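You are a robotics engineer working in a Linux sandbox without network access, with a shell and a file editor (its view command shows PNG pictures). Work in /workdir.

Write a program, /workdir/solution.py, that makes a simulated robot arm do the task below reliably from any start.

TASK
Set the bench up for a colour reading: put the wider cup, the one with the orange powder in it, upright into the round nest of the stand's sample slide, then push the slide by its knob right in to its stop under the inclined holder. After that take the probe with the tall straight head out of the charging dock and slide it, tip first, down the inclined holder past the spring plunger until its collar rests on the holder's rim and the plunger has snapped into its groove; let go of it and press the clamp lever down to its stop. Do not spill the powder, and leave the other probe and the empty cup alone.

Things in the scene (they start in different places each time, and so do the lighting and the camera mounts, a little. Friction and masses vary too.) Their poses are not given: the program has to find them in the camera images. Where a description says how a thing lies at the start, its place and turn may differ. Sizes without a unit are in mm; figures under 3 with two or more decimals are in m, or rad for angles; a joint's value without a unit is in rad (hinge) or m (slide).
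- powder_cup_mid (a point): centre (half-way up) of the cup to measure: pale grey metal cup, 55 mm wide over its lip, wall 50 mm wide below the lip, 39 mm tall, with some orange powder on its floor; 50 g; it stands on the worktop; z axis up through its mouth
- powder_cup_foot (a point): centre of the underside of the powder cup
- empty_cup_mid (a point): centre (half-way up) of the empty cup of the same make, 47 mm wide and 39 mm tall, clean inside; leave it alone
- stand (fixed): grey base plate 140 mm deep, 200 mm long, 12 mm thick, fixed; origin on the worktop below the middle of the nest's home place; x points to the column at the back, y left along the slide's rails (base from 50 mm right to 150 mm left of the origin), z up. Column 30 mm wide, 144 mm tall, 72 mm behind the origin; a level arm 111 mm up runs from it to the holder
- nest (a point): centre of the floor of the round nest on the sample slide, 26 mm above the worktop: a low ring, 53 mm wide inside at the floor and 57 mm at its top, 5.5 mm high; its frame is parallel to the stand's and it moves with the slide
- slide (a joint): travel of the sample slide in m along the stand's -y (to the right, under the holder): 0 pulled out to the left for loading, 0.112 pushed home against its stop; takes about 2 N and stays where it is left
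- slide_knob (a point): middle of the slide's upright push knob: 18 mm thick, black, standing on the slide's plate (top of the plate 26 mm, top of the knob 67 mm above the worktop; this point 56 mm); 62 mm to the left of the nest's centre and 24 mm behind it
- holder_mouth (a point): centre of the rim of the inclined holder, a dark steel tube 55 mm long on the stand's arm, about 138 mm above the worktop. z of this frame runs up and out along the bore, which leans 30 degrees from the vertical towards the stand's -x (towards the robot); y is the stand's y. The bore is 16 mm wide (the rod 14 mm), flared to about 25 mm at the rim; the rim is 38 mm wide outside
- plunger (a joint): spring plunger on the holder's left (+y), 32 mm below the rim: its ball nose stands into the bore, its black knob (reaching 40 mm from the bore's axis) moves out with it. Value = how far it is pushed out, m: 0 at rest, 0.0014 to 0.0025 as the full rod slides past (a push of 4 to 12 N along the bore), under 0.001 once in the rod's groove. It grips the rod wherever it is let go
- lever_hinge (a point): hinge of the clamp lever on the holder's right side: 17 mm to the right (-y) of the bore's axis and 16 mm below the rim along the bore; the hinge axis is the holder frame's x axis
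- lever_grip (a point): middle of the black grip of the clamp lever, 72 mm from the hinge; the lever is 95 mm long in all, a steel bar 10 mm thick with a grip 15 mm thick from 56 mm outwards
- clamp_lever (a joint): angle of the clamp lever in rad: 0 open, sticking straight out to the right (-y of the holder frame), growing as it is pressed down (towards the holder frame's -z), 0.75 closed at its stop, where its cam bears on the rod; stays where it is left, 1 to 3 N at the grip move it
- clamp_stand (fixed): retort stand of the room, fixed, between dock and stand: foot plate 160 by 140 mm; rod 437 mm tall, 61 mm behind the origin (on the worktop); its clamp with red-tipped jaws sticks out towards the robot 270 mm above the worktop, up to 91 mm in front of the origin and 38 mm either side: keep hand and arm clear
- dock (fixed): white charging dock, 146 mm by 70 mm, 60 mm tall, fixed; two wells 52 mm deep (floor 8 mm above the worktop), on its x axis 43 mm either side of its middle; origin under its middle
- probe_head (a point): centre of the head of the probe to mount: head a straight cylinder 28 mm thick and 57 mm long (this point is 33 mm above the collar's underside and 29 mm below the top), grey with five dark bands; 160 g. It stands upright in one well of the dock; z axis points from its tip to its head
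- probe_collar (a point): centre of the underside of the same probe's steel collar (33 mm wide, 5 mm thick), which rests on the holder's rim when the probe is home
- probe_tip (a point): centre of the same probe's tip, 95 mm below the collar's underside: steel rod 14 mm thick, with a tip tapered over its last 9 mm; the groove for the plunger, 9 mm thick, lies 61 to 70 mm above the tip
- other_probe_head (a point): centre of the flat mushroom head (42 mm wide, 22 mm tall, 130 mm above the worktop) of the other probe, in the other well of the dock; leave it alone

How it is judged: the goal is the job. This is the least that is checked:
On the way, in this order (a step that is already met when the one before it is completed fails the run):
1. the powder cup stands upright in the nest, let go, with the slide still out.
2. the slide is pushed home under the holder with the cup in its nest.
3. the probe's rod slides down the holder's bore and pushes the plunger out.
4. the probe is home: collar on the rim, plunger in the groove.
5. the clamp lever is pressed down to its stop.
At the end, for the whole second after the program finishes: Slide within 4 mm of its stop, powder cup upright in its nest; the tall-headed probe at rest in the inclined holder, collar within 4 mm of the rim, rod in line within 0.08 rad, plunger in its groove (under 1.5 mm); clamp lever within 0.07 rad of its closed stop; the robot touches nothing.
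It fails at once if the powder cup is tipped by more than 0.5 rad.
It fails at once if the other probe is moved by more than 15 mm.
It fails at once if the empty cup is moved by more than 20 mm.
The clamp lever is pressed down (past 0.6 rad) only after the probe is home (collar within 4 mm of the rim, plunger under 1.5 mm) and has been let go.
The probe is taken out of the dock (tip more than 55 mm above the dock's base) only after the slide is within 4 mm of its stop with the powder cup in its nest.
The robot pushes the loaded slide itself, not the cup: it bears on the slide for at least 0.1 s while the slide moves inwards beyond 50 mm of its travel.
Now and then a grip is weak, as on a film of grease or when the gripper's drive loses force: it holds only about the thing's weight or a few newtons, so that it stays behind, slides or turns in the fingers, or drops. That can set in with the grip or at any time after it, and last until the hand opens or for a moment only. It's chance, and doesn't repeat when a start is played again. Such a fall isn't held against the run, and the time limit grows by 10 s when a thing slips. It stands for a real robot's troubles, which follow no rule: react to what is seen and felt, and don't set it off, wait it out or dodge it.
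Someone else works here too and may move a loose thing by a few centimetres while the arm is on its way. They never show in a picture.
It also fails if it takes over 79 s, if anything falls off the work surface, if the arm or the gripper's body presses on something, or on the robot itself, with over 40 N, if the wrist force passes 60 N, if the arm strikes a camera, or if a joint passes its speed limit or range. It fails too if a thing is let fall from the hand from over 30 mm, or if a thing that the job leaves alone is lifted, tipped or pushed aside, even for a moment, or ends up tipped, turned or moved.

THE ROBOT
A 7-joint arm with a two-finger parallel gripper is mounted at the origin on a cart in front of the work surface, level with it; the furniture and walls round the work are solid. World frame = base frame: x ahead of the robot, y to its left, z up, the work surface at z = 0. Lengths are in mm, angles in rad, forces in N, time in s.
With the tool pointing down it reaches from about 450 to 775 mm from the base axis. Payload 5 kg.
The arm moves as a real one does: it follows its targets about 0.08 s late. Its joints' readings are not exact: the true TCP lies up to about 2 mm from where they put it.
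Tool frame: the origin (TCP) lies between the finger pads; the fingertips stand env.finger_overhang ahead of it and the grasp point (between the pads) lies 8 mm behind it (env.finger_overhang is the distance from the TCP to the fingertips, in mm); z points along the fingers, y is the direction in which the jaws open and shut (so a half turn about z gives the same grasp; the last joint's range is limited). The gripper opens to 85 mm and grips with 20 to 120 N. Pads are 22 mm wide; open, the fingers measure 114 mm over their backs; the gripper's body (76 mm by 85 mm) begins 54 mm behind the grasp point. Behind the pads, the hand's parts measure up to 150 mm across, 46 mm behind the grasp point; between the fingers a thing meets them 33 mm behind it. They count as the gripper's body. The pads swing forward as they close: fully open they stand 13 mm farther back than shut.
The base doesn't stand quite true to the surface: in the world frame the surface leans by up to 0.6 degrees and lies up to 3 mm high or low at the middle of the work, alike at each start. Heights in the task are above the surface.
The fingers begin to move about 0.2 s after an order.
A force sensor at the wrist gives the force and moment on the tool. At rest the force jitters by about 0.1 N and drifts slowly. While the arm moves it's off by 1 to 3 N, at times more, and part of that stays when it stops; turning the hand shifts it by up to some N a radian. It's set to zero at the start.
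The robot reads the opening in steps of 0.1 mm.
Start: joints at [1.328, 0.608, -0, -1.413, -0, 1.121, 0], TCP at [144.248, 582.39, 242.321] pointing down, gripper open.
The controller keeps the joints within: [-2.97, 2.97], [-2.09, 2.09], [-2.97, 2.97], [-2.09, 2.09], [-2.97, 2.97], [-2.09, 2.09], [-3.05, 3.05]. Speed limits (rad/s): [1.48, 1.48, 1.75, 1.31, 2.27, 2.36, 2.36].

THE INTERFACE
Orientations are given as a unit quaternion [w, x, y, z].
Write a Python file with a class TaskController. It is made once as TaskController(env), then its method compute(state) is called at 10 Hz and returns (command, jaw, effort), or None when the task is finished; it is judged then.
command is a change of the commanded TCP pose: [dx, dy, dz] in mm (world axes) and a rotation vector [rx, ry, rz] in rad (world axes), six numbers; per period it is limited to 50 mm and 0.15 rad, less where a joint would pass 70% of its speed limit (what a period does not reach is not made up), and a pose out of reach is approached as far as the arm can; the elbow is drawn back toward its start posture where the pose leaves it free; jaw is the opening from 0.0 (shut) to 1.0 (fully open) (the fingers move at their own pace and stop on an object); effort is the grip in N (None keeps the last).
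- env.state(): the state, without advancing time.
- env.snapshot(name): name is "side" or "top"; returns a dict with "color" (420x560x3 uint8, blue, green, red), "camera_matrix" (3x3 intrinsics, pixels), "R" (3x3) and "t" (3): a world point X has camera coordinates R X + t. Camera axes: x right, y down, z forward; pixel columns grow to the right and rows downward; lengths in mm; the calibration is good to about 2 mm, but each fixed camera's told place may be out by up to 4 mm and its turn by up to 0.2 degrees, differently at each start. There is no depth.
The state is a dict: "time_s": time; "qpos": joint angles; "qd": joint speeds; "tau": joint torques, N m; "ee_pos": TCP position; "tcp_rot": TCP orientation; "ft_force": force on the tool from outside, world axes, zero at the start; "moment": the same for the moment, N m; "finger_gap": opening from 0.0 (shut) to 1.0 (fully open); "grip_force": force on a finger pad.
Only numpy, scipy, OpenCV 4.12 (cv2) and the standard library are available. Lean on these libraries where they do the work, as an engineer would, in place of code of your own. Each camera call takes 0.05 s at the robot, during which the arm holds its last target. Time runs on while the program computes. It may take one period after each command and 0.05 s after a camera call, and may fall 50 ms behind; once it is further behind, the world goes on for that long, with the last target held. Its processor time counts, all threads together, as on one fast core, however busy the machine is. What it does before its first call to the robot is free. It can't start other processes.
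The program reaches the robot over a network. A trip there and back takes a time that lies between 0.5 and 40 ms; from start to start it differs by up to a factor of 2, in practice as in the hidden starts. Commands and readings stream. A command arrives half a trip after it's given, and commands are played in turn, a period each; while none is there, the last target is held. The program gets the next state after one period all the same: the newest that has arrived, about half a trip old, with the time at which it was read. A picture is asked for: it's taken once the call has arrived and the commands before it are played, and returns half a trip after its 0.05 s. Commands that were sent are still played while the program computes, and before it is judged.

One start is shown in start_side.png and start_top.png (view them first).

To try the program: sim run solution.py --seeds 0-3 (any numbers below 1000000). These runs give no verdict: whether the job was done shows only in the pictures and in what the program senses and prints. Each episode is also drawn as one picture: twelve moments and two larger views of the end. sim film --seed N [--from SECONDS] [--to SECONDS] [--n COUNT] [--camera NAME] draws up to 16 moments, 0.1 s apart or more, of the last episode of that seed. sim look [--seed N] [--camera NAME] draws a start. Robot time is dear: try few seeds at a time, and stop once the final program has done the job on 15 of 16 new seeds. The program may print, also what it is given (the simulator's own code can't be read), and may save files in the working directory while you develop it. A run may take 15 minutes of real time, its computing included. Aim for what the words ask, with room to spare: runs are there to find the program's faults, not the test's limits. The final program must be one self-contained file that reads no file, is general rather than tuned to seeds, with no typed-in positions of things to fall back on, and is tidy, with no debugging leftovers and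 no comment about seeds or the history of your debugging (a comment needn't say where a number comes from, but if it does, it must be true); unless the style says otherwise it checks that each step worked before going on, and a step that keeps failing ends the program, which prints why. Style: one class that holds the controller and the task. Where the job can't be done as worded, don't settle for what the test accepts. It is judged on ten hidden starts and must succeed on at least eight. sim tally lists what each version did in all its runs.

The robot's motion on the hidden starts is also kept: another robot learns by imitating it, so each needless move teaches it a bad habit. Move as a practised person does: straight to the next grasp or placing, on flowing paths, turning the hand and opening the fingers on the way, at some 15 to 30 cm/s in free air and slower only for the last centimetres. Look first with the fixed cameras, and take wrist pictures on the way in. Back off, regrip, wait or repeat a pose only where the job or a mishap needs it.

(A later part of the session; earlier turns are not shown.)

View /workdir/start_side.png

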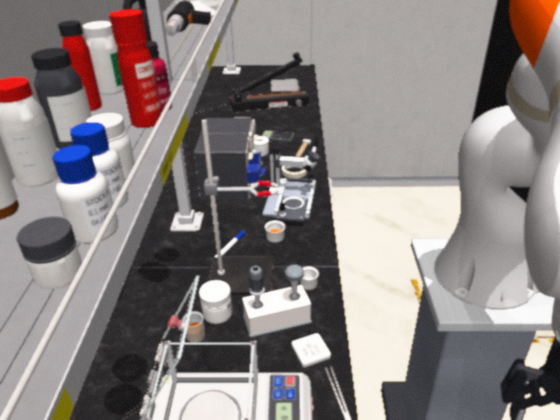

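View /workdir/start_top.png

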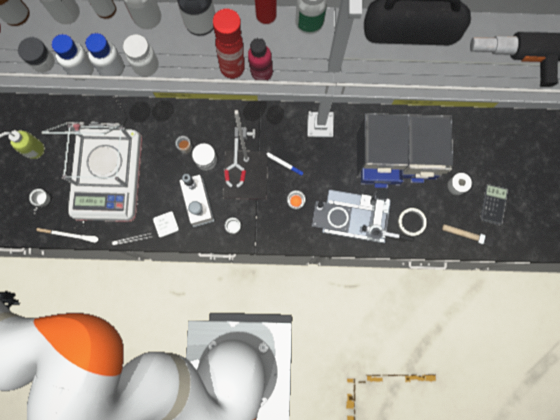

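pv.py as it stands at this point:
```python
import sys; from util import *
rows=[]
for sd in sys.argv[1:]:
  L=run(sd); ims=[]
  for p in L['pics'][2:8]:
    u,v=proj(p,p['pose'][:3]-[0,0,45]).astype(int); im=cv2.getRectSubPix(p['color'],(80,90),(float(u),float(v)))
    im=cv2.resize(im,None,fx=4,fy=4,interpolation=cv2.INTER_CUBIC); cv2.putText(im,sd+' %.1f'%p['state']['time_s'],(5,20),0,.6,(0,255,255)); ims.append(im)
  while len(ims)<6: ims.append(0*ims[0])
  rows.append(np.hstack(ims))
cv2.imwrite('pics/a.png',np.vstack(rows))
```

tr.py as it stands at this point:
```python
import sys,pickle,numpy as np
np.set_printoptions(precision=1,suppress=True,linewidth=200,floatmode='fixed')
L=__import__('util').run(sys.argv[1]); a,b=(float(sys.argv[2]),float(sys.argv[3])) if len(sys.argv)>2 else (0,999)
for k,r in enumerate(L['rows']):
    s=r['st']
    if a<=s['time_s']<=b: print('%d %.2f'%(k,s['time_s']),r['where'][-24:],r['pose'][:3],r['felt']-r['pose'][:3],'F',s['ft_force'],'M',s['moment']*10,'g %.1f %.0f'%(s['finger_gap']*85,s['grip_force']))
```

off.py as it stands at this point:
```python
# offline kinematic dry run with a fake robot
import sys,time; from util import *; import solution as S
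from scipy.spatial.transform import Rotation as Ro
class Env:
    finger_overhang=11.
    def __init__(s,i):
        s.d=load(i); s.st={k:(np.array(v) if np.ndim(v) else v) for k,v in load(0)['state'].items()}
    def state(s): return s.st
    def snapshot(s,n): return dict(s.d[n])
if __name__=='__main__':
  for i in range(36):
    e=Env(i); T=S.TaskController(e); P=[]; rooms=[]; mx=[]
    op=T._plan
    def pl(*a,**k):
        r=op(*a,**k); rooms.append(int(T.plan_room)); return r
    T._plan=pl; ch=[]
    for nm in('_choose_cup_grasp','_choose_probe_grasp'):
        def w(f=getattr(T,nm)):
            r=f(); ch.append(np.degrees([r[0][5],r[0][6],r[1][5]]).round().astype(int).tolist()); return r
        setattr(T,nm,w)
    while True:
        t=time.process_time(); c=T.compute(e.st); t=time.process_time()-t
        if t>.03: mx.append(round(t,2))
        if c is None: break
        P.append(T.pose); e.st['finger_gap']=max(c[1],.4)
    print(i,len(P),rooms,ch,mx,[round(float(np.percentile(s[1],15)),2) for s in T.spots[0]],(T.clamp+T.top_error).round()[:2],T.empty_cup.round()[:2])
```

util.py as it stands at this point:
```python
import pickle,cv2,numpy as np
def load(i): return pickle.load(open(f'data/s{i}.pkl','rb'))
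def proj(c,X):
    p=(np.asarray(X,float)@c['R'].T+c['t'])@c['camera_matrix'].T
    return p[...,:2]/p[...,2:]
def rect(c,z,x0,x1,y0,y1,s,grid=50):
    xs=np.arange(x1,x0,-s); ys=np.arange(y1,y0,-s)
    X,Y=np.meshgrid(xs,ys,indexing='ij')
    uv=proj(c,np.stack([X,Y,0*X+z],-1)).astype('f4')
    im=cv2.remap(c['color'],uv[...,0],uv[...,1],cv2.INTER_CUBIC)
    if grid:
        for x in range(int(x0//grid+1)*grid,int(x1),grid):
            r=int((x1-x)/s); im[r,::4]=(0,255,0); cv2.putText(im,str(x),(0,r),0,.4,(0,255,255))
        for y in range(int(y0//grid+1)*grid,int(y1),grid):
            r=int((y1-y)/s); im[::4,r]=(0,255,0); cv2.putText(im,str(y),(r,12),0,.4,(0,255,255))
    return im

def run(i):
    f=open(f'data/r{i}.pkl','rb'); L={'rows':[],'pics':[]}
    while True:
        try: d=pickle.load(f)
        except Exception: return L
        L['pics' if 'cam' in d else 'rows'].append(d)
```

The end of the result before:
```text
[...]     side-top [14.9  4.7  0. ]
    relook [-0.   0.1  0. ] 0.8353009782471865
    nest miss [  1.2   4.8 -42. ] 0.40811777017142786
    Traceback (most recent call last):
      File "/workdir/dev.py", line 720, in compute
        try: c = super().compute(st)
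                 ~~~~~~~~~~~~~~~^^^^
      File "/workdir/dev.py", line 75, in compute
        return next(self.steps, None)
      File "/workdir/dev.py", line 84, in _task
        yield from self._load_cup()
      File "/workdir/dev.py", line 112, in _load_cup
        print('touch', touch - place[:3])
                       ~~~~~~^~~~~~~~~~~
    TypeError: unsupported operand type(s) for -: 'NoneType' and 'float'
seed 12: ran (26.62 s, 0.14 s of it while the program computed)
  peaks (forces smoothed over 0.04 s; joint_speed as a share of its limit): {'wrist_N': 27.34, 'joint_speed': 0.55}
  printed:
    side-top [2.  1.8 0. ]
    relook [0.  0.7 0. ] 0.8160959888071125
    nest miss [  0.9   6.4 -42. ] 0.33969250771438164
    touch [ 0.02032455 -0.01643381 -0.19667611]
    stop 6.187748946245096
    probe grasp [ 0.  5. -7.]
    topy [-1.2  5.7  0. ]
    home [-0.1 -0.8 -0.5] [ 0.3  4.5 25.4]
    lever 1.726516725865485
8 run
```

```bash
cd /workdir; python pv.py 5 9 11 6; python tr.py 11 3 9 | cut -c1-150; python tr.py 5 | grep -E 'insert|mount_probe/(grip|rel)' | cut -c1-150;  python tr.py 9 | grep -E 'load_cup/(feel|grip|rel)' | cut -c1-150
```

View /workdir/pics/a.png

```text
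28 3.07 load_cup/travel [422.7 -79.2 111.9] [ 5.5 49.3 19.3] F [ 0.5 -0.1  1.3] M [-0.0 -0.2  0.0] g 74.0 0
29 3.17 load_cup/travel [419.3 -98.6 100.6] [ 6.7 42.6 21.0] F [-0.3 -0.5  0.1] M [-0.1 -0.1 -0.0] g 74.0 0
30 3.27 load_cup/travel [ 417.2 -109.1   89.2] [ 5.6 29.0 21.8] F [ 0.7 -1.1 -0.1] M [-0.5 -0.0  0.0] g 74.0 0
31 3.37 load_cup/travel [ 416.9 -110.5   79.5] [ 2.6 12.1 20.2] F [-0.5 -0.9  0.0] M [-1.0  0.2 -0.0] g 74.0 0
32 3.47 load_cup/travel [ 416.9 -110.5   76.0] [ 0.5  2.2 12.7] F [ 0.0 -2.2  1.1] M [-1.0  0.3  0.0] g 74.0 0
33 3.57 load_cup/line [ 416.9 -110.5   73.4] [-0.1  0.1  6.6] F [-0.1 -0.9 -0.6] M [-0.2  0.1  0.0] g 74.0 0
34 3.73 load_cup/line [ 416.9 -110.5   65.9] [-0.0 -0.0  9.6] F [-0.1  0.2  0.6] M [-0.1 -0.0 -0.0] g 74.0 0
35 3.83 load_cup/line [ 416.9 -110.5   55.0] [ 0.1 -0.0 17.3] F [ 0.5 -0.0  1.0] M [ 0.0 -0.0  0.0] g 74.0 0
36 3.93 load_cup/line [ 416.9 -110.5   44.1] [ 0.1 -0.0 20.6] F [ 0.2 -0.0  0.9] M [-0.0 -0.0  0.0] g 74.0 0
37 4.03 load_cup/line [ 416.9 -110.5   36.6] [ 0.1 -0.0 17.6] F [ 0.4 -0.1  0.5] M [ 0.1 -0.0  0.0] g 74.0 0
38 4.13 load_cup/line [ 416.9 -110.5   34.0] [-0.0  0.0  9.9] F [-0.5 -0.6 -1.5] M [ 0.0  0.0 -0.0] g 74.0 0
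39 4.23 load_cup/grip/hold [ 416.9 -110.5   34.0] [-0.1  0.0  3.0] F [-0.0  0.3 -1.2] M [-0.1 -0.0 -0.0] g 74.0 0
40 4.33 load_cup/grip/hold [ 416.9 -110.5   34.0] [-0.1  0.0  0.3] F [-0.0 -0.5 -0.6] M [-0.0  0.0  0.1] g 74.0 0
41 4.43 load_cup/grip/hold [ 416.9 -110.5   34.0] [-0.0  0.0 -0.0] F [ 0.2 -0.2  0.1] M [0.0 0.0 0.0] g 74.0 0
42 4.53 load_cup/grip/hold [ 416.9 -110.5   34.0] [-0.0  0.0 -0.0] F [ 0.0 -0.2  0.3] M [ 0.0 -0.0  0.0] g 63.5 0
43 4.63 load_cup/travel [ 416.9 -110.5   37.3] [ 0.0 -0.0 -3.2] F [-3.3  0.6 19.4] M [1.3 6.4 0.1] g 52.0 19
44 4.73 load_cup/travel [ 416.9 -110.9   47.1] [ -0.0   0.4 -12.3] F [-0.1 -0.2 -1.4] M [ 0.0  0.0 -0.0] g 51.7 23
45 4.83 load_cup/travel [ 417.3 -116.5   61.4] [ -0.6   5.9 -22.5] F [-0.3  0.3 -2.1] M [ 0.0 -0.0 -0.0] g 51.7 23
46 4.93 load_cup/travel [ 418.5 -131.8   73.4] [ -1.6  20.0 -24.7] F [ 0.2  0.7 -1.8] M [ 0.6  0.0 -0.0] g 51.7 23
47 5.03 load_cup/travel [ 420.6 -155.4   83.3] [ -3.1  36.8 -21.4] F [ 0.1  1.1 -0.0] M [1.2 0.0 0.0] g 52.1 17
48 5.13 load_cup/travel [ 423.7 -181.3   90.5] [ -4.6  47.0 -16.7] F [-1.0  2.7  0.6] M [1.1 0.1 0.1] g 52.1 17
49 5.23 load_cup/travel [ 428.0 -207.4   96.0] [ -6.6  50.0 -12.5] F [-0.4  1.2 -0.1] M [0.3 0.1 0.0] g 52.1 17
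50 5.33 load_cup/travel [ 434.4 -233.3   99.8] [-9.9 50.2 -9.1] F [-0.8  0.3 -0.6] M [ 0.1  0.1 -0.1] g 52.1 17
51 5.43 load_cup/travel [ 442.0 -255.1  100.6] [-13.0  45.9  -4.6] F [-0.5  0.5  0.3] M [-0.0  0.2  0.0] g 52.1 17
52 5.53 load_cup/travel [ 448.3 -270.1   97.9] [-12.9  35.7   1.6] F [0.1 0.3 1.2] M [-0.5  0.2 -0.0] g 52.1 17
53 5.63 load_cup/travel [ 451.5 -277.4   88.9] [-9.0 22.0 11.1] F [ 0.1 -0.8 -0.4] M [-0.9 -0.2 -0.0] g 52.1 17
54 5.73 load_cup/travel [ 452.1 -278.6   79.3] [-3.7  8.7 17.2] F [-0.0 -2.6  1.0] M [-1.0 -0.4 -0.0] g 52.1 17
55 5.83 load_cup/travel [ 452.1 -278.6   76.0] [-0.8  1.7 12.2] F [ 0.6 -2.1 -0.4] M [-0.8 -0.4 -0.1] g 52.1 17
56 5.93 load_cup/hold [ 452.1 -278.6   76.0] [-0.2  0.2  3.8] F [ 0.5 -0.2 -1.5] M [-0.1 -0.0 -0.0] g 52.1 17
57 6.03 load_cup/line [ 452.3 -278.7   74.0] [-0.4  0.1  2.3] F [-0.0 -0.3 -1.3] M [0.0 0.0 0.0] g 52.1 17
58 6.20 load_cup/line [ 452.9 -278.9   69.0] [-0.8  0.2  6.6] F [-0.2 -0.0  0.2] M [ 0.0 -0.0  0.0] g 52.1 17
59 6.30 load_cup/line [ 453.2 -278.9   67.0] [-0.7  0.2  6.3] F [ 0.0 -0.3 -0.0] M [ 0.1  0.1 -0.0] g 52.1 17
60 6.40 load_cup/feel [ 453.2 -278.9   66.2] [-0.3  0.1  3.0] F [ 0.2 -0.2 -1.0] M [ 0.1 -0.1 -0.0] g 52.1 17
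61 6.50 load_cup/feel [ 453.2 -278.9   65.4] [-0.1  0.0  1.7] F [-0.3  0.0 -0.9] M [-0.0 -0.1  0.0] g 52.1 17
62 6.60 load_cup/feel [ 453.2 -278.9   64.6] [-0.0  0.0  1.5] F [-0.1  0.1 -0.4] M [ 0.0 -0.0 -0.0] g 52.1 17
63 6.70 load_cup/feel [ 453.2 -278.9   63.8] [-0.0  0.0  1.5] F [-0.1  0.1 -0.7] M [-0.0 -0.1 -0.0] g 52.1 17
64 6.80 load_cup/feel [ 453.2 -278.9   63.0] [-0.0  0.0  1.5] F [ 0.0 -0.1 -0.8] M [-0.0  0.0 -0.0] g 52.1 17
65 6.90 load_cup/feel [ 453.2 -278.9   62.2] [-0.0  0.0  1.5] F [ 0.2 -0.2 -0.3] M [-0.0  0.0  0.0] g 52.1 17
66 7.00 load_cup/feel [ 453.2 -278.9   61.4] [-0.0  0.0  1.5] F [ 0.3  0.2 -0.4] M [ 0.0 -0.1  0.0] g 52.1 17
67 7.10 load_cup/feel [ 453.2 -278.9   60.6] [-0.0  0.0  1.5] F [-0.2 -0.2 -0.3] M [ 0.0  0.1 -0.1] g 52.1 17
68 7.20 load_cup/feel [ 453.2 -278.9   59.8] [-0.0  0.0  1.5] F [-0.1 -0.1 -0.2] M [-0.0 -0.1  0.0] g 52.1 17
69 7.30 load_cup/feel [ 453.2 -278.9   59.0] [-0.0  0.0  1.5] F [-0.3 -0.1  0.8] M [ 0.1  0.3 -0.0] g 52.1 17
70 7.40 load_cup/feel [ 453.2 -278.9   58.2] [ 0.0 -0.0  1.6] F [-0.1  0.1  1.7] M [0.1 0.3 0.0] g 52.1 17
71 7.50 load_cup/feel [ 453.2 -278.9   57.4] [ 0.0 -0.0  1.6] F [ 0.1 -0.1  1.8] M [-0.0  0.1  0.0] g 52.1 17
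72 7.60 load_cup/feel [ 453.2 -278.9   56.6] [ 0.0 -0.0  1.6] F [-0.0 -0.4  1.7] M [0.0 0.1 0.1] g 52.1 17
73 7.70 load_cup/feel [ 453.2 -278.9   55.8] [ 0.0 -0.0  1.6] F [ 0.1 -0.1  2.0] M [0.1 0.2 0.1] g 52.1 17
74 7.80 load_cup/feel [ 453.2 -278.9   55.0] [ 0.0 -0.0  1.6] F [ 0.2 -0.3  1.7] M [0.0 0.1 0.0] g 52.1 17
75 7.90  [ 453.2 -278.9   55.0] [ 0.0 -0.0  0.8] F [-0.2 -0.2  1.5] M [0.0 0.2 0.0] g 52.1 17
135 13.93 mount_probe/grip/hold [621.9 223.7 143.0] [-0.6  0.3  3.4] F [-0.8 -1.2 -1.1] M [ 0.8  2.1 -0.6] g 52.0 0
136 14.03 mount_probe/grip/hold [621.9 223.7 143.0] [-0.2 -0.0  0.2] F [-1.3 -1.1 -0.8] M [ 0.7  2.1 -0.6] g 52.0 0
137 14.13 mount_probe/grip/hold [621.9 223.7 143.0] [-0.0 -0.0 -0.0] F [-1.4 -1.0 -0.3] M [ 0.8  2.2 -0.7] g 52.0 0
138 14.23 mount_probe/grip/hold [621.9 223.7 143.0] [0.0 0.0 0.0] F [-0.9 -0.9 -0.2] M [ 0.8  2.0 -0.6] g 40.0 0
173 17.73 mount_probe/insert [ 342.2 -323.3  274.8] [-2.8  0.3  4.5] F [ 1.4 -0.8 -2.2] M [-0.0  4.8 -0.4] g 27.3 24
174 17.89 mount_probe/insert [ 345.9 -323.6  268.4] [-5.6  0.4  9.7] F [ 0.7 -1.5 -1.3] M [-0.2  4.8 -0.4] g 27.3 24
175 17.99 mount_probe/insert [ 348.8 -323.9  263.3] [-5.9  0.5 10.2] F [ 1.4 -1.2 -1.5] M [-0.1  4.7 -0.6] g 27.3 24
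176 18.09 mount_probe/insert [ 351.0 -324.1  259.4] [-4.8  0.5  8.3] F [ 1.8 -0.9 -1.7] M [-0.2  4.8 -0.3] g 27.3 24
177 18.19 mount_probe/insert [ 352.8 -324.2  256.3] [-3.8  0.4  6.4] F [ 0.8 -0.8 -1.1] M [ 0.0  5.1 -0.2] g 27.3 24
178 18.29 mount_probe/insert [ 354.5 -324.4  253.4] [-3.3  0.4  5.5] F [ 0.6 -0.7 -1.9] M [ 0.2  4.9 -0.3] g 27.3 24
179 18.39 mount_probe/insert [ 356.1 -324.5  250.6] [-3.1  0.3  5.3] F [ 0.8 -0.7 -1.2] M [-0.1  5.0 -0.2] g 27.3 24
180 18.49 mount_probe/insert [ 357.7 -324.7  247.8] [-3.0  0.3  5.1] F [ 1.2 -1.3 -1.5] M [-0.0  4.9 -0.4] g 27.3 24
181 18.59 mount_probe/insert [ 359.2 -324.8  245.2] [-2.9  0.3  4.9] F [ 0.6 -0.2 -1.3] M [1.7 6.4 0.4] g 27.3 23
182 18.69 mount_probe/insert [ 360.7 -324.9  242.5] [-2.9  0.4  4.8] F [-0.4  0.7 -0.6] M [2.4 7.9 0.6] g 27.2 23
183 18.79 mount_probe/insert [ 362.4 -325.0  239.5] [-3.1  0.4  5.1] F [-0.6 -0.4 -0.9] M [ 1.5 10.2  0.3] g 27.0 24
184 18.89 mount_probe/insert [ 364.2 -325.2  236.3] [-3.3  0.3  5.6] F [-1.0 -0.1 -1.9] M [ 1.4 10.5 -0.0] g 27.0 24
185 18.99 mount_probe/insert [ 366.1 -325.3  232.8] [-3.5  0.4  6.0] F [-1.1 -0.3 -2.5] M [ 1.5 11.3  0.2] g 27.0 24
186 19.09 mount_probe/insert [ 368.2 -325.5  229.1] [-3.8  0.4  6.5] F [-1.2 -0.5 -2.5] M [ 1.0 11.7 -0.1] g 27.0 24
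187 19.19 mount_probe/insert [ 370.3 -325.7  225.0] [-4.1  0.4  7.0] F [-1.7 -0.2 -2.2] M [ 1.2 12.7 -0.1] g 27.0 24
188 19.29 mount_probe/insert [ 372.8 -325.9  220.5] [-4.5  0.5  7.7] F [-1.1 -1.0 -2.6] M [ 0.5 11.8 -0.3] g 27.0 24
189 19.39 mount_probe/insert [ 375.4 -326.1  215.9] [-4.8  0.5  8.2] F [-1.4 -0.9 -2.0] M [ 0.5 12.4 -0.4] g 27.0 24
190 19.49 mount_probe/insert [ 377.8 -326.4  211.5] [-4.7  0.4  8.2] F [-1.8 -1.1 -2.1] M [-0.8 12.4 -1.0] g 27.0 24
191 19.59 mount_probe/insert [ 380.1 -326.6  207.2] [-4.6  0.4  7.9] F [-4.6 -0.5  1.8] M [-0.0 15.6 -0.9] g 27.0 24
192 19.69 mount_probe/insert [ 381.5 -326.7  204.0] [-3.7  0.3  6.7] F [-7.5  0.4  2.1] M [ 1.5 20.0 -0.2] g 27.0 24
193 19.79 mount_probe/insert [ 382.2 -326.7  201.8] [-2.5  0.2  4.8] F [-12.0   0.9   4.9] M [ 2.9 26.8  0.2] g 27.0 25
194 19.89 mount_probe/insert [ 382.3 -326.7  200.2] [-1.5  0.1  3.3] F [-15.7   0.7   5.7] M [ 3.3 30.8  0.3] g 27.0 25
195 19.99 mount_probe/insert [ 382.6 -326.8  198.4] [-1.1  0.1  3.0] F [-15.1   0.1   6.2] M [ 3.3 29.1  0.3] g 27.0 25
196 20.09 mount_probe/insert [ 383.1 -326.8  196.5] [-1.3  0.1  3.2] F [-13.9   0.2   6.1] M [ 3.4 25.3  0.6] g 27.0 25
197 20.19 mount_probe/insert [ 384.0 -326.9  194.0] [-1.8  0.1  3.9] F [-12.2   0.4   6.5] M [ 3.6 22.0  0.7] g 27.0 24
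198 20.29 mount_probe/insert [ 385.2 -327.0  191.2] [-2.3  0.2  4.7] F [-9.5  0.2  4.0] M [ 2.7 17.5  0.5] g 27.0 24
199 20.39 mount_probe/insert [ 387.7 -327.2  186.6] [-3.8  0.3  6.8] F [-4.6 -0.4  3.5] M [ 1.7 10.2  0.3] g 27.0 24
200 20.49 mount_probe/insert [ 390.3 -327.4  182.2] [-4.7  0.3  8.2] F [-2.3 -0.4  4.3] M [1.5 5.5 0.3] g 27.0 24
201 20.59 mount_probe/insert [ 392.0 -327.6  179.1] [-3.9  0.3  6.9] F [-1.5 -0.6  4.1] M [0.8 4.6 0.0] g 27.0 24
202 20.69 mount_probe/release [ 390.3 -327.5  181.9] [0.0 0.0 0.0] F [-13.7   0.2  14.2] M [ 2.8 19.2  0.5] g 27.0 25
203 20.79 mount_probe/release/hold [ 390.3 -327.5  181.9] [ 0.7  0.1 -2.1] F [ -0.6  -2.5 -13.1] M [-2.4 15.0 -1.7] g 27.0 24
204 20.89 mount_probe/release/hold [ 390.3 -327.5  181.9] [-0.1  0.2 -0.6] F [ 0.1 -1.8 -8.0] M [-0.8 10.0 -0.8] g 27.0 25
40 4.38 load_cup/grip/hold [465.6 -19.5  34.0] [-0.1 -0.0  3.4] F [-0.4  1.7 -1.0] M [ 2.5  1.6 -0.1] g 74.0 0
41 4.47 load_cup/grip/hold [465.6 -19.5  34.0] [-0.1 -0.0  0.3] F [-0.3  1.6 -1.0] M [ 2.5  1.4 -0.1] g 74.0 0
42 4.58 load_cup/grip/hold [465.6 -19.5  34.0] [-0.0 -0.0 -0.0] F [-0.2  1.4 -0.1] M [ 2.4  1.4 -0.1] g 74.0 0
43 4.67 load_cup/grip/hold [465.6 -19.5  34.0] [-0.0 -0.0 -0.0] F [-0.4  1.3  0.1] M [ 2.4  1.5 -0.2] g 62.4 0
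61 6.53 load_cup/feel [ 486.8 -177.8   66.2] [1.0 0.5 2.8] F [ 2.4  2.5 15.7] M [-3.2 -4.2  1.3] g 51.3 25
62 6.63 load_cup/feel [ 486.8 -177.8   65.4] [ 1.2 -0.2  2.3] F [ 4.5  2.6 26.9] M [-8.8 -7.3  2.3] g 51.3 25
63 6.73 load_cup/feel [ 486.8 -177.8   64.6] [ 1.3 -0.3  2.3] F [ 5.2  1.9 27.6] M [-9.3 -8.9  2.7] g 51.3 26
64 6.83 load_cup/feel [ 486.8 -177.8   63.8] [ 1.4 -0.2  2.4] F [ 5.5  2.0 29.8] M [-10.6  -9.3   2.9] g 51.3 26
65 6.93 load_cup/release [ 488.2 -178.0   65.4] [0.0 0.0 0.0] F [ 5.8  2.0 32.5] M [-11.8  -9.1   3.0] g 51.3 26
66 7.03 load_cup/release/hold [ 488.2 -178.0   65.4] [ 0.1 -0.0 -0.3] F [ 1.9  1.4 23.1] M [-7.9 -1.8  1.0] g 51.3 26
67 7.13 load_cup/release/hold [ 488.2 -178.0   65.4] [ 0.2 -0.1  0.2] F [-0.3  0.9  8.0] M [-1.0  2.3 -0.3] g 51.3 25
```

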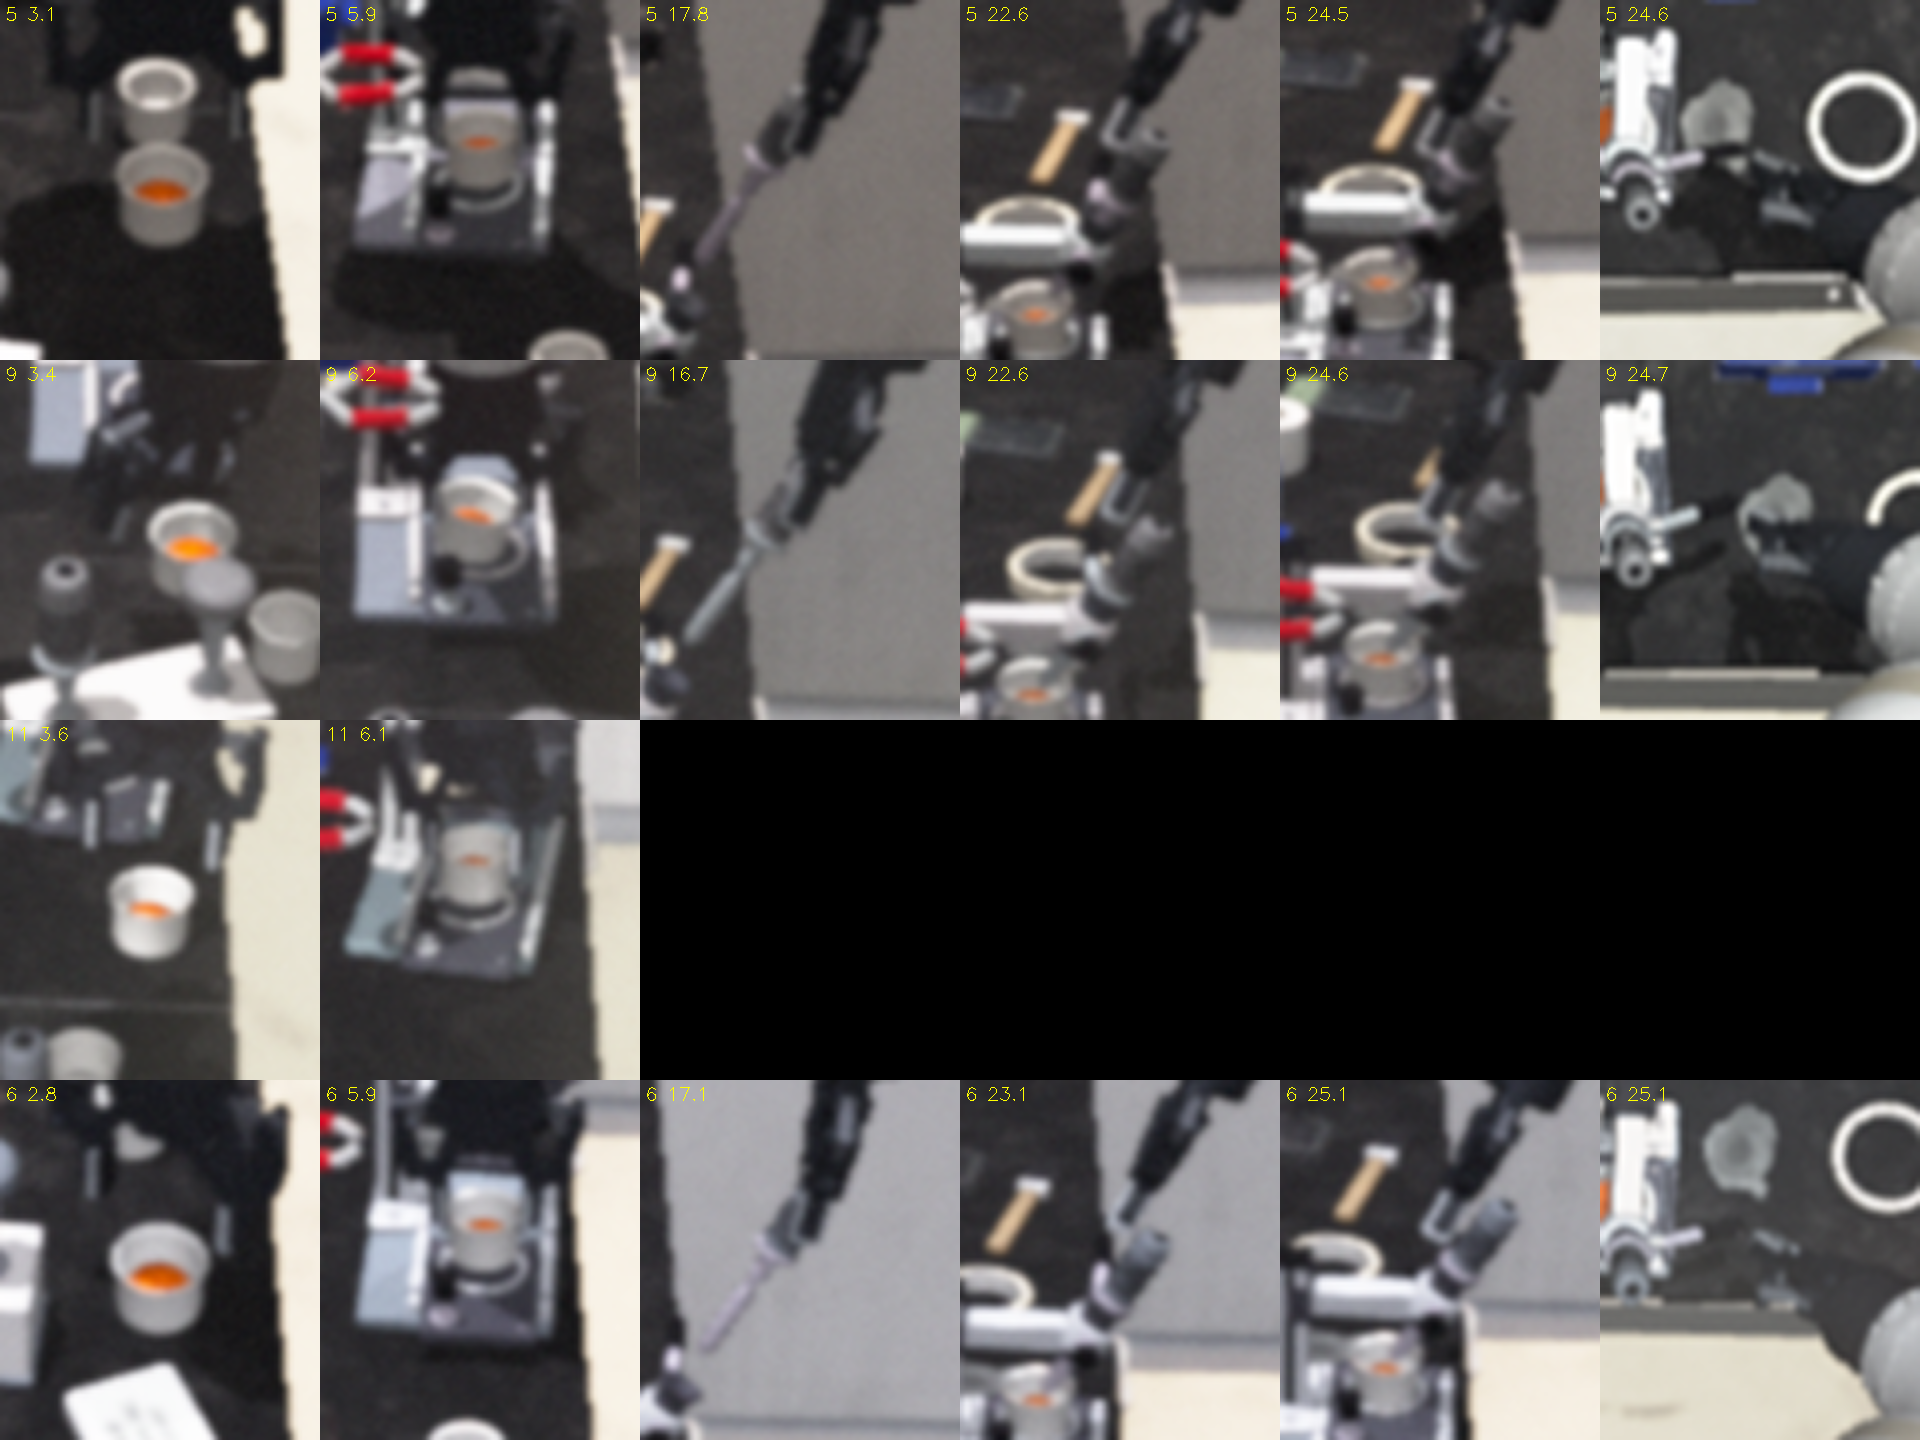

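```bash
cd /workdir; python tr.py 9 3.3 5.6 | cut -c1-150; sim film --seed 9 --from 4.4 --to 8 --n 12 --camera side; cat > t5.py <<'E'
from off import *
ims=[]
for sd in (1,2,3,4,5,6,7,8,9,10,12):
    L=run(sd); p=L['pics'][4]; p0=L['pics'][1]; sc=L['rows'][p['k']]['scene']
    T=S.TaskController(Env(0)); T.stand,T.stand_yaw=sc['stand'],float(sc['stand_yaw']); m,H=T._holder()
    g=p['pose'][:3]
    U,V=np.meshgrid(np.arange(-40,40.),np.arange(30,-190,-1.))
    uv=proj(p,g+U[...,None]*H[:,0]+V[...,None]*H[:,2]).astype('f4')
    a,b=[cv2.remap(q['color'],uv,None,cv2.INTER_CUBIC) for q in(p,p0)]
    uv2=proj(p,m+40*H[:,2]+U[...,None]*H[:,0]+(V[...,None]+60)*H[:,2]).astype('f4')
    c=cv2.remap(L['pics'][5]['color'],uv2,None,cv2.INTER_CUBIC)
    ims.append(np.vstack([a,np.clip(128+3*(a.astype(int)-b),0,255).astype('u1'),c]))
cv2.imwrite('pics/a.png',cv2.resize(np.hstack(ims),None,fx=2.1,fy=2.1))
E
python t5.py; ls -t pics | head -3
```

View /workdir/pics/a.png

```text
31 3.37 load_cup/travel [482.0  -8.9  75.8] [ 2.0 -0.3  3.7] F [-0.9  1.6 -0.4] M [ 1.9  2.1 -0.1] g 74.0 0
32 3.58 load_cup/travel [476.4  -8.5  75.1] [ 7.3 -0.7  0.8] F [ 0.2  1.6 -0.6] M [1.8 1.9 0.0] g 74.0 0
33 3.67 load_cup/travel [471.5 -11.1  74.3] [9.3 2.1 1.3] F [-0.3  1.0 -0.2] M [ 1.9  1.6 -0.1] g 74.0 0
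34 3.77 load_cup/travel [467.6 -16.6  73.5] [8.0 7.3 1.5] F [-0.3  1.5 -0.8] M [ 2.3  1.9 -0.1] g 74.0 0
35 3.88 load_cup/travel [465.6 -19.5  70.5] [5.4 7.3 3.6] F [-0.1  1.8  0.4] M [ 2.6  1.7 -0.1] g 74.0 0
36 3.98 load_cup/travel [465.6 -19.5  61.2] [ 2.0  2.8 11.6] F [-0.4  1.1  0.0] M [ 2.2  1.5 -0.2] g 74.0 0
37 4.08 load_cup/travel [465.6 -19.5  47.1] [ 0.4  0.3 21.2] F [-0.1  1.1  0.5] M [ 2.0  1.5 -0.2] g 74.0 0
38 4.17 load_cup/travel [465.6 -19.5  37.4] [ 0.2  0.0 21.2] F [-0.1  1.7  1.6] M [ 2.2  1.3 -0.1] g 74.0 0
39 4.28 load_cup/travel [465.6 -19.5  34.0] [ 0.0  0.0 12.0] F [-0.7  1.7 -1.3] M [ 2.4  1.5 -0.1] g 74.0 0
40 4.38 load_cup/grip/hold [465.6 -19.5  34.0] [-0.1 -0.0  3.4] F [-0.4  1.7 -1.0] M [ 2.5  1.6 -0.1] g 74.0 0
41 4.47 load_cup/grip/hold [465.6 -19.5  34.0] [-0.1 -0.0  0.3] F [-0.3  1.6 -1.0] M [ 2.5  1.4 -0.1] g 74.0 0
42 4.58 load_cup/grip/hold [465.6 -19.5  34.0] [-0.0 -0.0 -0.0] F [-0.2  1.4 -0.1] M [ 2.4  1.4 -0.1] g 74.0 0
43 4.67 load_cup/grip/hold [465.6 -19.5  34.0] [-0.0 -0.0 -0.0] F [-0.4  1.3  0.1] M [ 2.4  1.5 -0.2] g 62.4 0
44 4.78 load_cup/travel [465.6 -19.5  37.3] [ 0.0 -0.0 -3.2] F [-4.4  3.6 18.0] M [-2.2  5.0 -1.5] g 51.8 20
45 4.88 load_cup/travel [465.5 -19.8  46.8] [  0.0   0.3 -11.9] F [-0.2  1.2 -1.1] M [ 2.7  1.6 -0.1] g 51.6 23
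46 4.97 load_cup/travel [465.0 -24.8  61.0] [  0.4   5.2 -21.6] F [-0.5  0.9 -2.2] M [ 2.9  1.7 -0.1] g 51.6 23
47 5.08 load_cup/travel [463.6 -38.6  73.5] [  1.7  17.6 -24.1] F [ 0.4  3.0 -0.8] M [ 4.1 -0.5  0.5] g 52.7 4
48 5.17 load_cup/travel [461.3 -60.2  84.6] [  3.5  32.5 -21.8] F [-0.5  2.9 -0.7] M [3.6 1.3 0.1] g 51.3 23
49 5.28 load_cup/travel [459.6 -85.4  93.3] [  3.8  42.7 -18.2] F [ 0.3  2.0 -0.9] M [ 3.6  1.2 -0.0] g 51.3 23
50 5.38 load_cup/travel [ 461.2 -111.3   99.6] [  0.2  46.8 -13.9] F [-0.2  1.9 -0.8] M [3.2 1.2 0.0] g 51.3 23
51 5.47 load_cup/travel [ 468.1 -136.4  102.9] [-7.6 46.9 -8.9] F [-1.4  1.0 -0.3] M [ 3.1  1.1 -0.2] g 51.3 23
52 5.58 load_cup/travel [ 477.8 -155.7  102.4] [-14.7  40.6  -2.6] F [-0.4  0.4 -0.1] M [ 3.0  1.2 -0.2] g 51.3 23
picture: /workdir/pics/part_2_9.png
a.png
part_2_9.png
film_50_12.png
```

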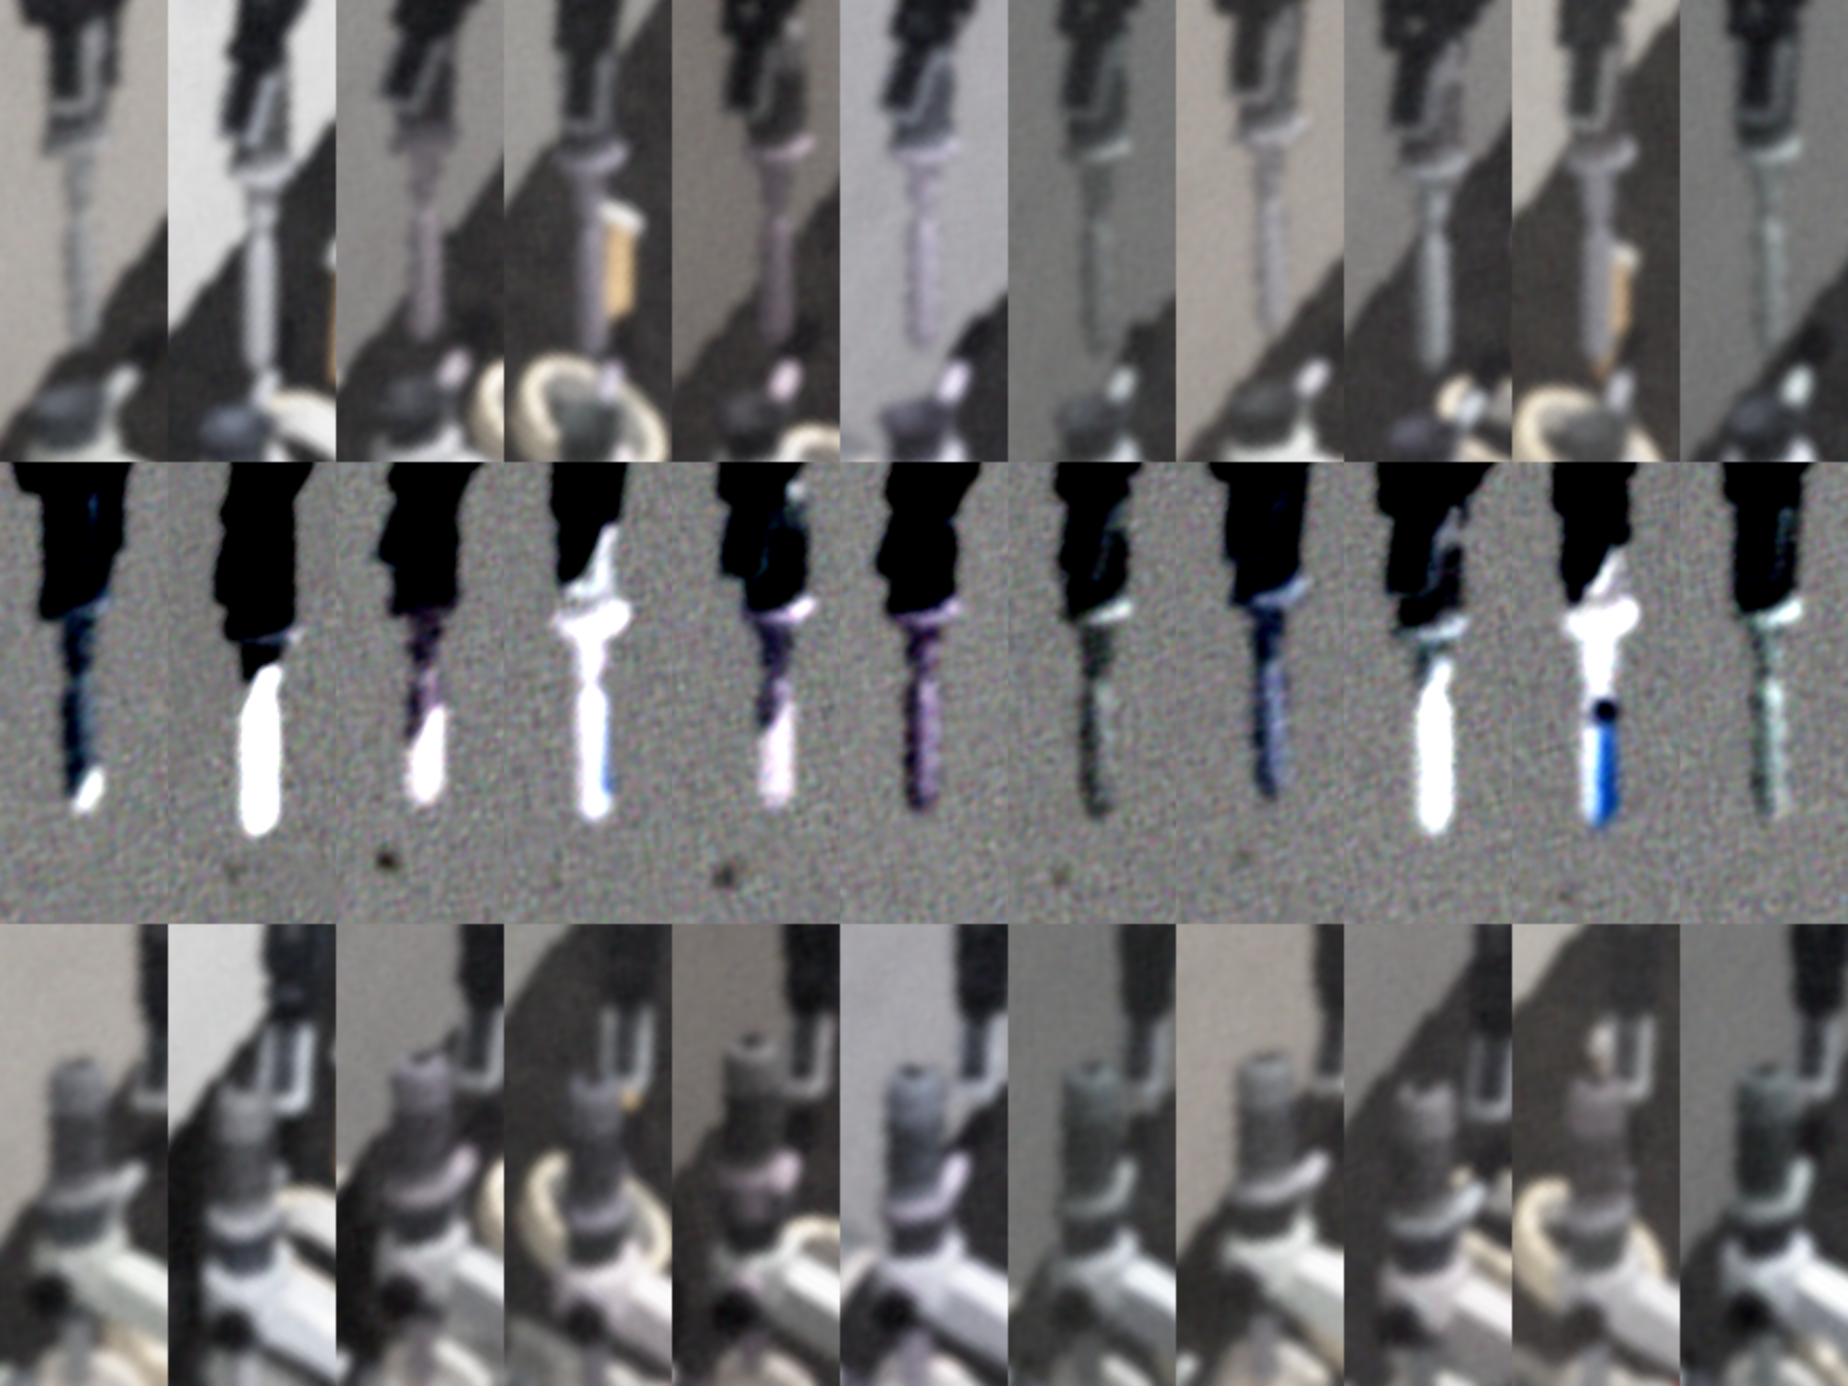

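View /workdir/pics/part_2_9.png

```bash
cd /workdir; sim tally; python - <<'E'
from util import *
for sd in range(13):
    try: L=run(sd)
    except: continue
    r=[x for x in L['rows'] if x['op']==0 and x['where'].split('/')[0] in('load_cup','mount_probe') and 'grip' not in x['where']]
    for w in('load_cup','mount_probe'):
        print(sd,w,sorted({(round(x['st']['finger_gap']*85,1),round(x['st']['grip_force'])) for x in r if x['where'].startswith(w)}))
E
```

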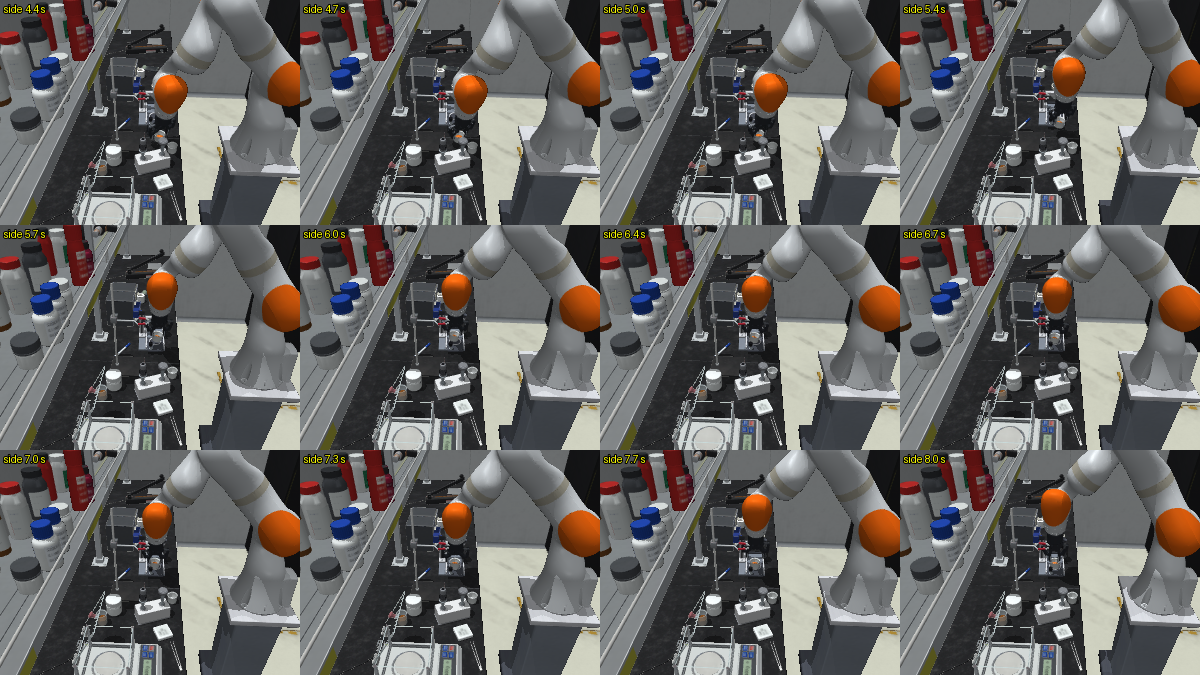

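```text
version 1, cap.py: 1 runs, on seeds 0; peak wrist force 0 N, highest fall 0 mm, largest shift of a thing to be left alone 2 mm
version 2, cap.py: 11 runs, on seeds 1-11; peak wrist force 0 N, highest fall 0 mm, largest shift of a thing to be left alone 2 mm
version 3, cap.py: 24 runs, on seeds 12-35; peak wrist force 0 N, highest fall 0 mm, largest shift of a thing to be left alone 2 mm
version 4, dev.py: 1 runs, on seeds 2; peak wrist force 54 N, highest fall 2 mm, largest shift of a thing to be left alone 2 mm
version 5, dev.py: 1 runs, on seeds 0; peak wrist force 27 N, highest fall 0 mm, largest shift of a thing to be left alone 2 mm
version 6, dev.py: 4 runs, on seeds 1-4; peak wrist force 50 N, highest fall 0 mm, largest shift of a thing to be left alone 2 mm
version 7, dev.py: 8 runs, on seeds 5-12; peak wrist force 39 N, highest fall 0 mm, largest shift of a thing to be left alone 2 mm
The program as it stands hasn't run.
0 load_cup [(51.4, 26), (51.4, 27), (51.7, 23)]
0 mount_probe [(26.3, 59), (26.3, 60), (26.3, 61), (26.3, 62), (26.3, 63)]
1 load_cup [(51.6, 23), (51.8, 20)]
1 mount_probe [(-0.0, 3), (-0.0, 5), (26.9, 34), (26.9, 35), (26.9, 36)]
2 load_cup [(51.7, 23), (52.0, 20)]
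2 mount_probe [(-0.0, 8), (-0.0, 9), (26.9, 34), (26.9, 35), (26.9, 36), (26.9, 38)]
3 load_cup [(51.7, 23), (52.0, 20)]
3 mount_probe [(-0.0, 2), (-0.0, 6), (26.8, 36), (26.8, 37)]
4 load_cup [(51.4, 23), (51.7, 20)]
4 mount_probe [(0.0, 2), (0.0, 4), (26.8, 34), (26.8, 35), (26.8, 36)]
5 load_cup [(51.7, 23), (52.0, 20)]
5 mount_probe [(-0.0, 9), (-0.0, 12), (27.0, 24), (27.0, 25), (27.2, 23), (27.3, 23), (27.3, 24), (27.6, 24), (27.6, 25), (27.6, 26), (27.7, 24)]
6 load_cup [(51.7, 23), (51.8, 20)]
6 mount_probe [(-0.0, 6), (-0.0, 9), (27.0, 27), (27.0, 28)]
7 load_cup [(51.7, 23), (52.0, 20)]
7 mount_probe [(-0.0, 9), (-0.0, 11), (27.0, 24), (27.0, 25)]
8 load_cup [(51.7, 23), (52.0, 20)]
8 mount_probe [(0.0, 5), (0.0, 8), (27.0, 25), (27.0, 26), (27.0, 27)]
9 load_cup [(51.3, 23), (51.3, 25), (51.3, 26), (51.6, 23), (51.8, 20), (52.7, 4)]
9 mount_probe [(0.0, 9), (0.0, 12), (27.0, 27), (27.0, 28), (27.0, 29)]
10 load_cup [(51.7, 23), (51.8, 20)]
10 mount_probe [(0.0, 5), (0.0, 7), (27.2, 25), (27.2, 26)]
11 load_cup [(51.7, 23), (52.0, 19), (52.1, 17)]
11 mount_probe []
12 load_cup [(51.7, 23), (51.8, 20)]
12 mount_probe [(0.0, 3), (0.0, 6), (27.2, 23), (27.2, 24), (27.2, 25)]
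```

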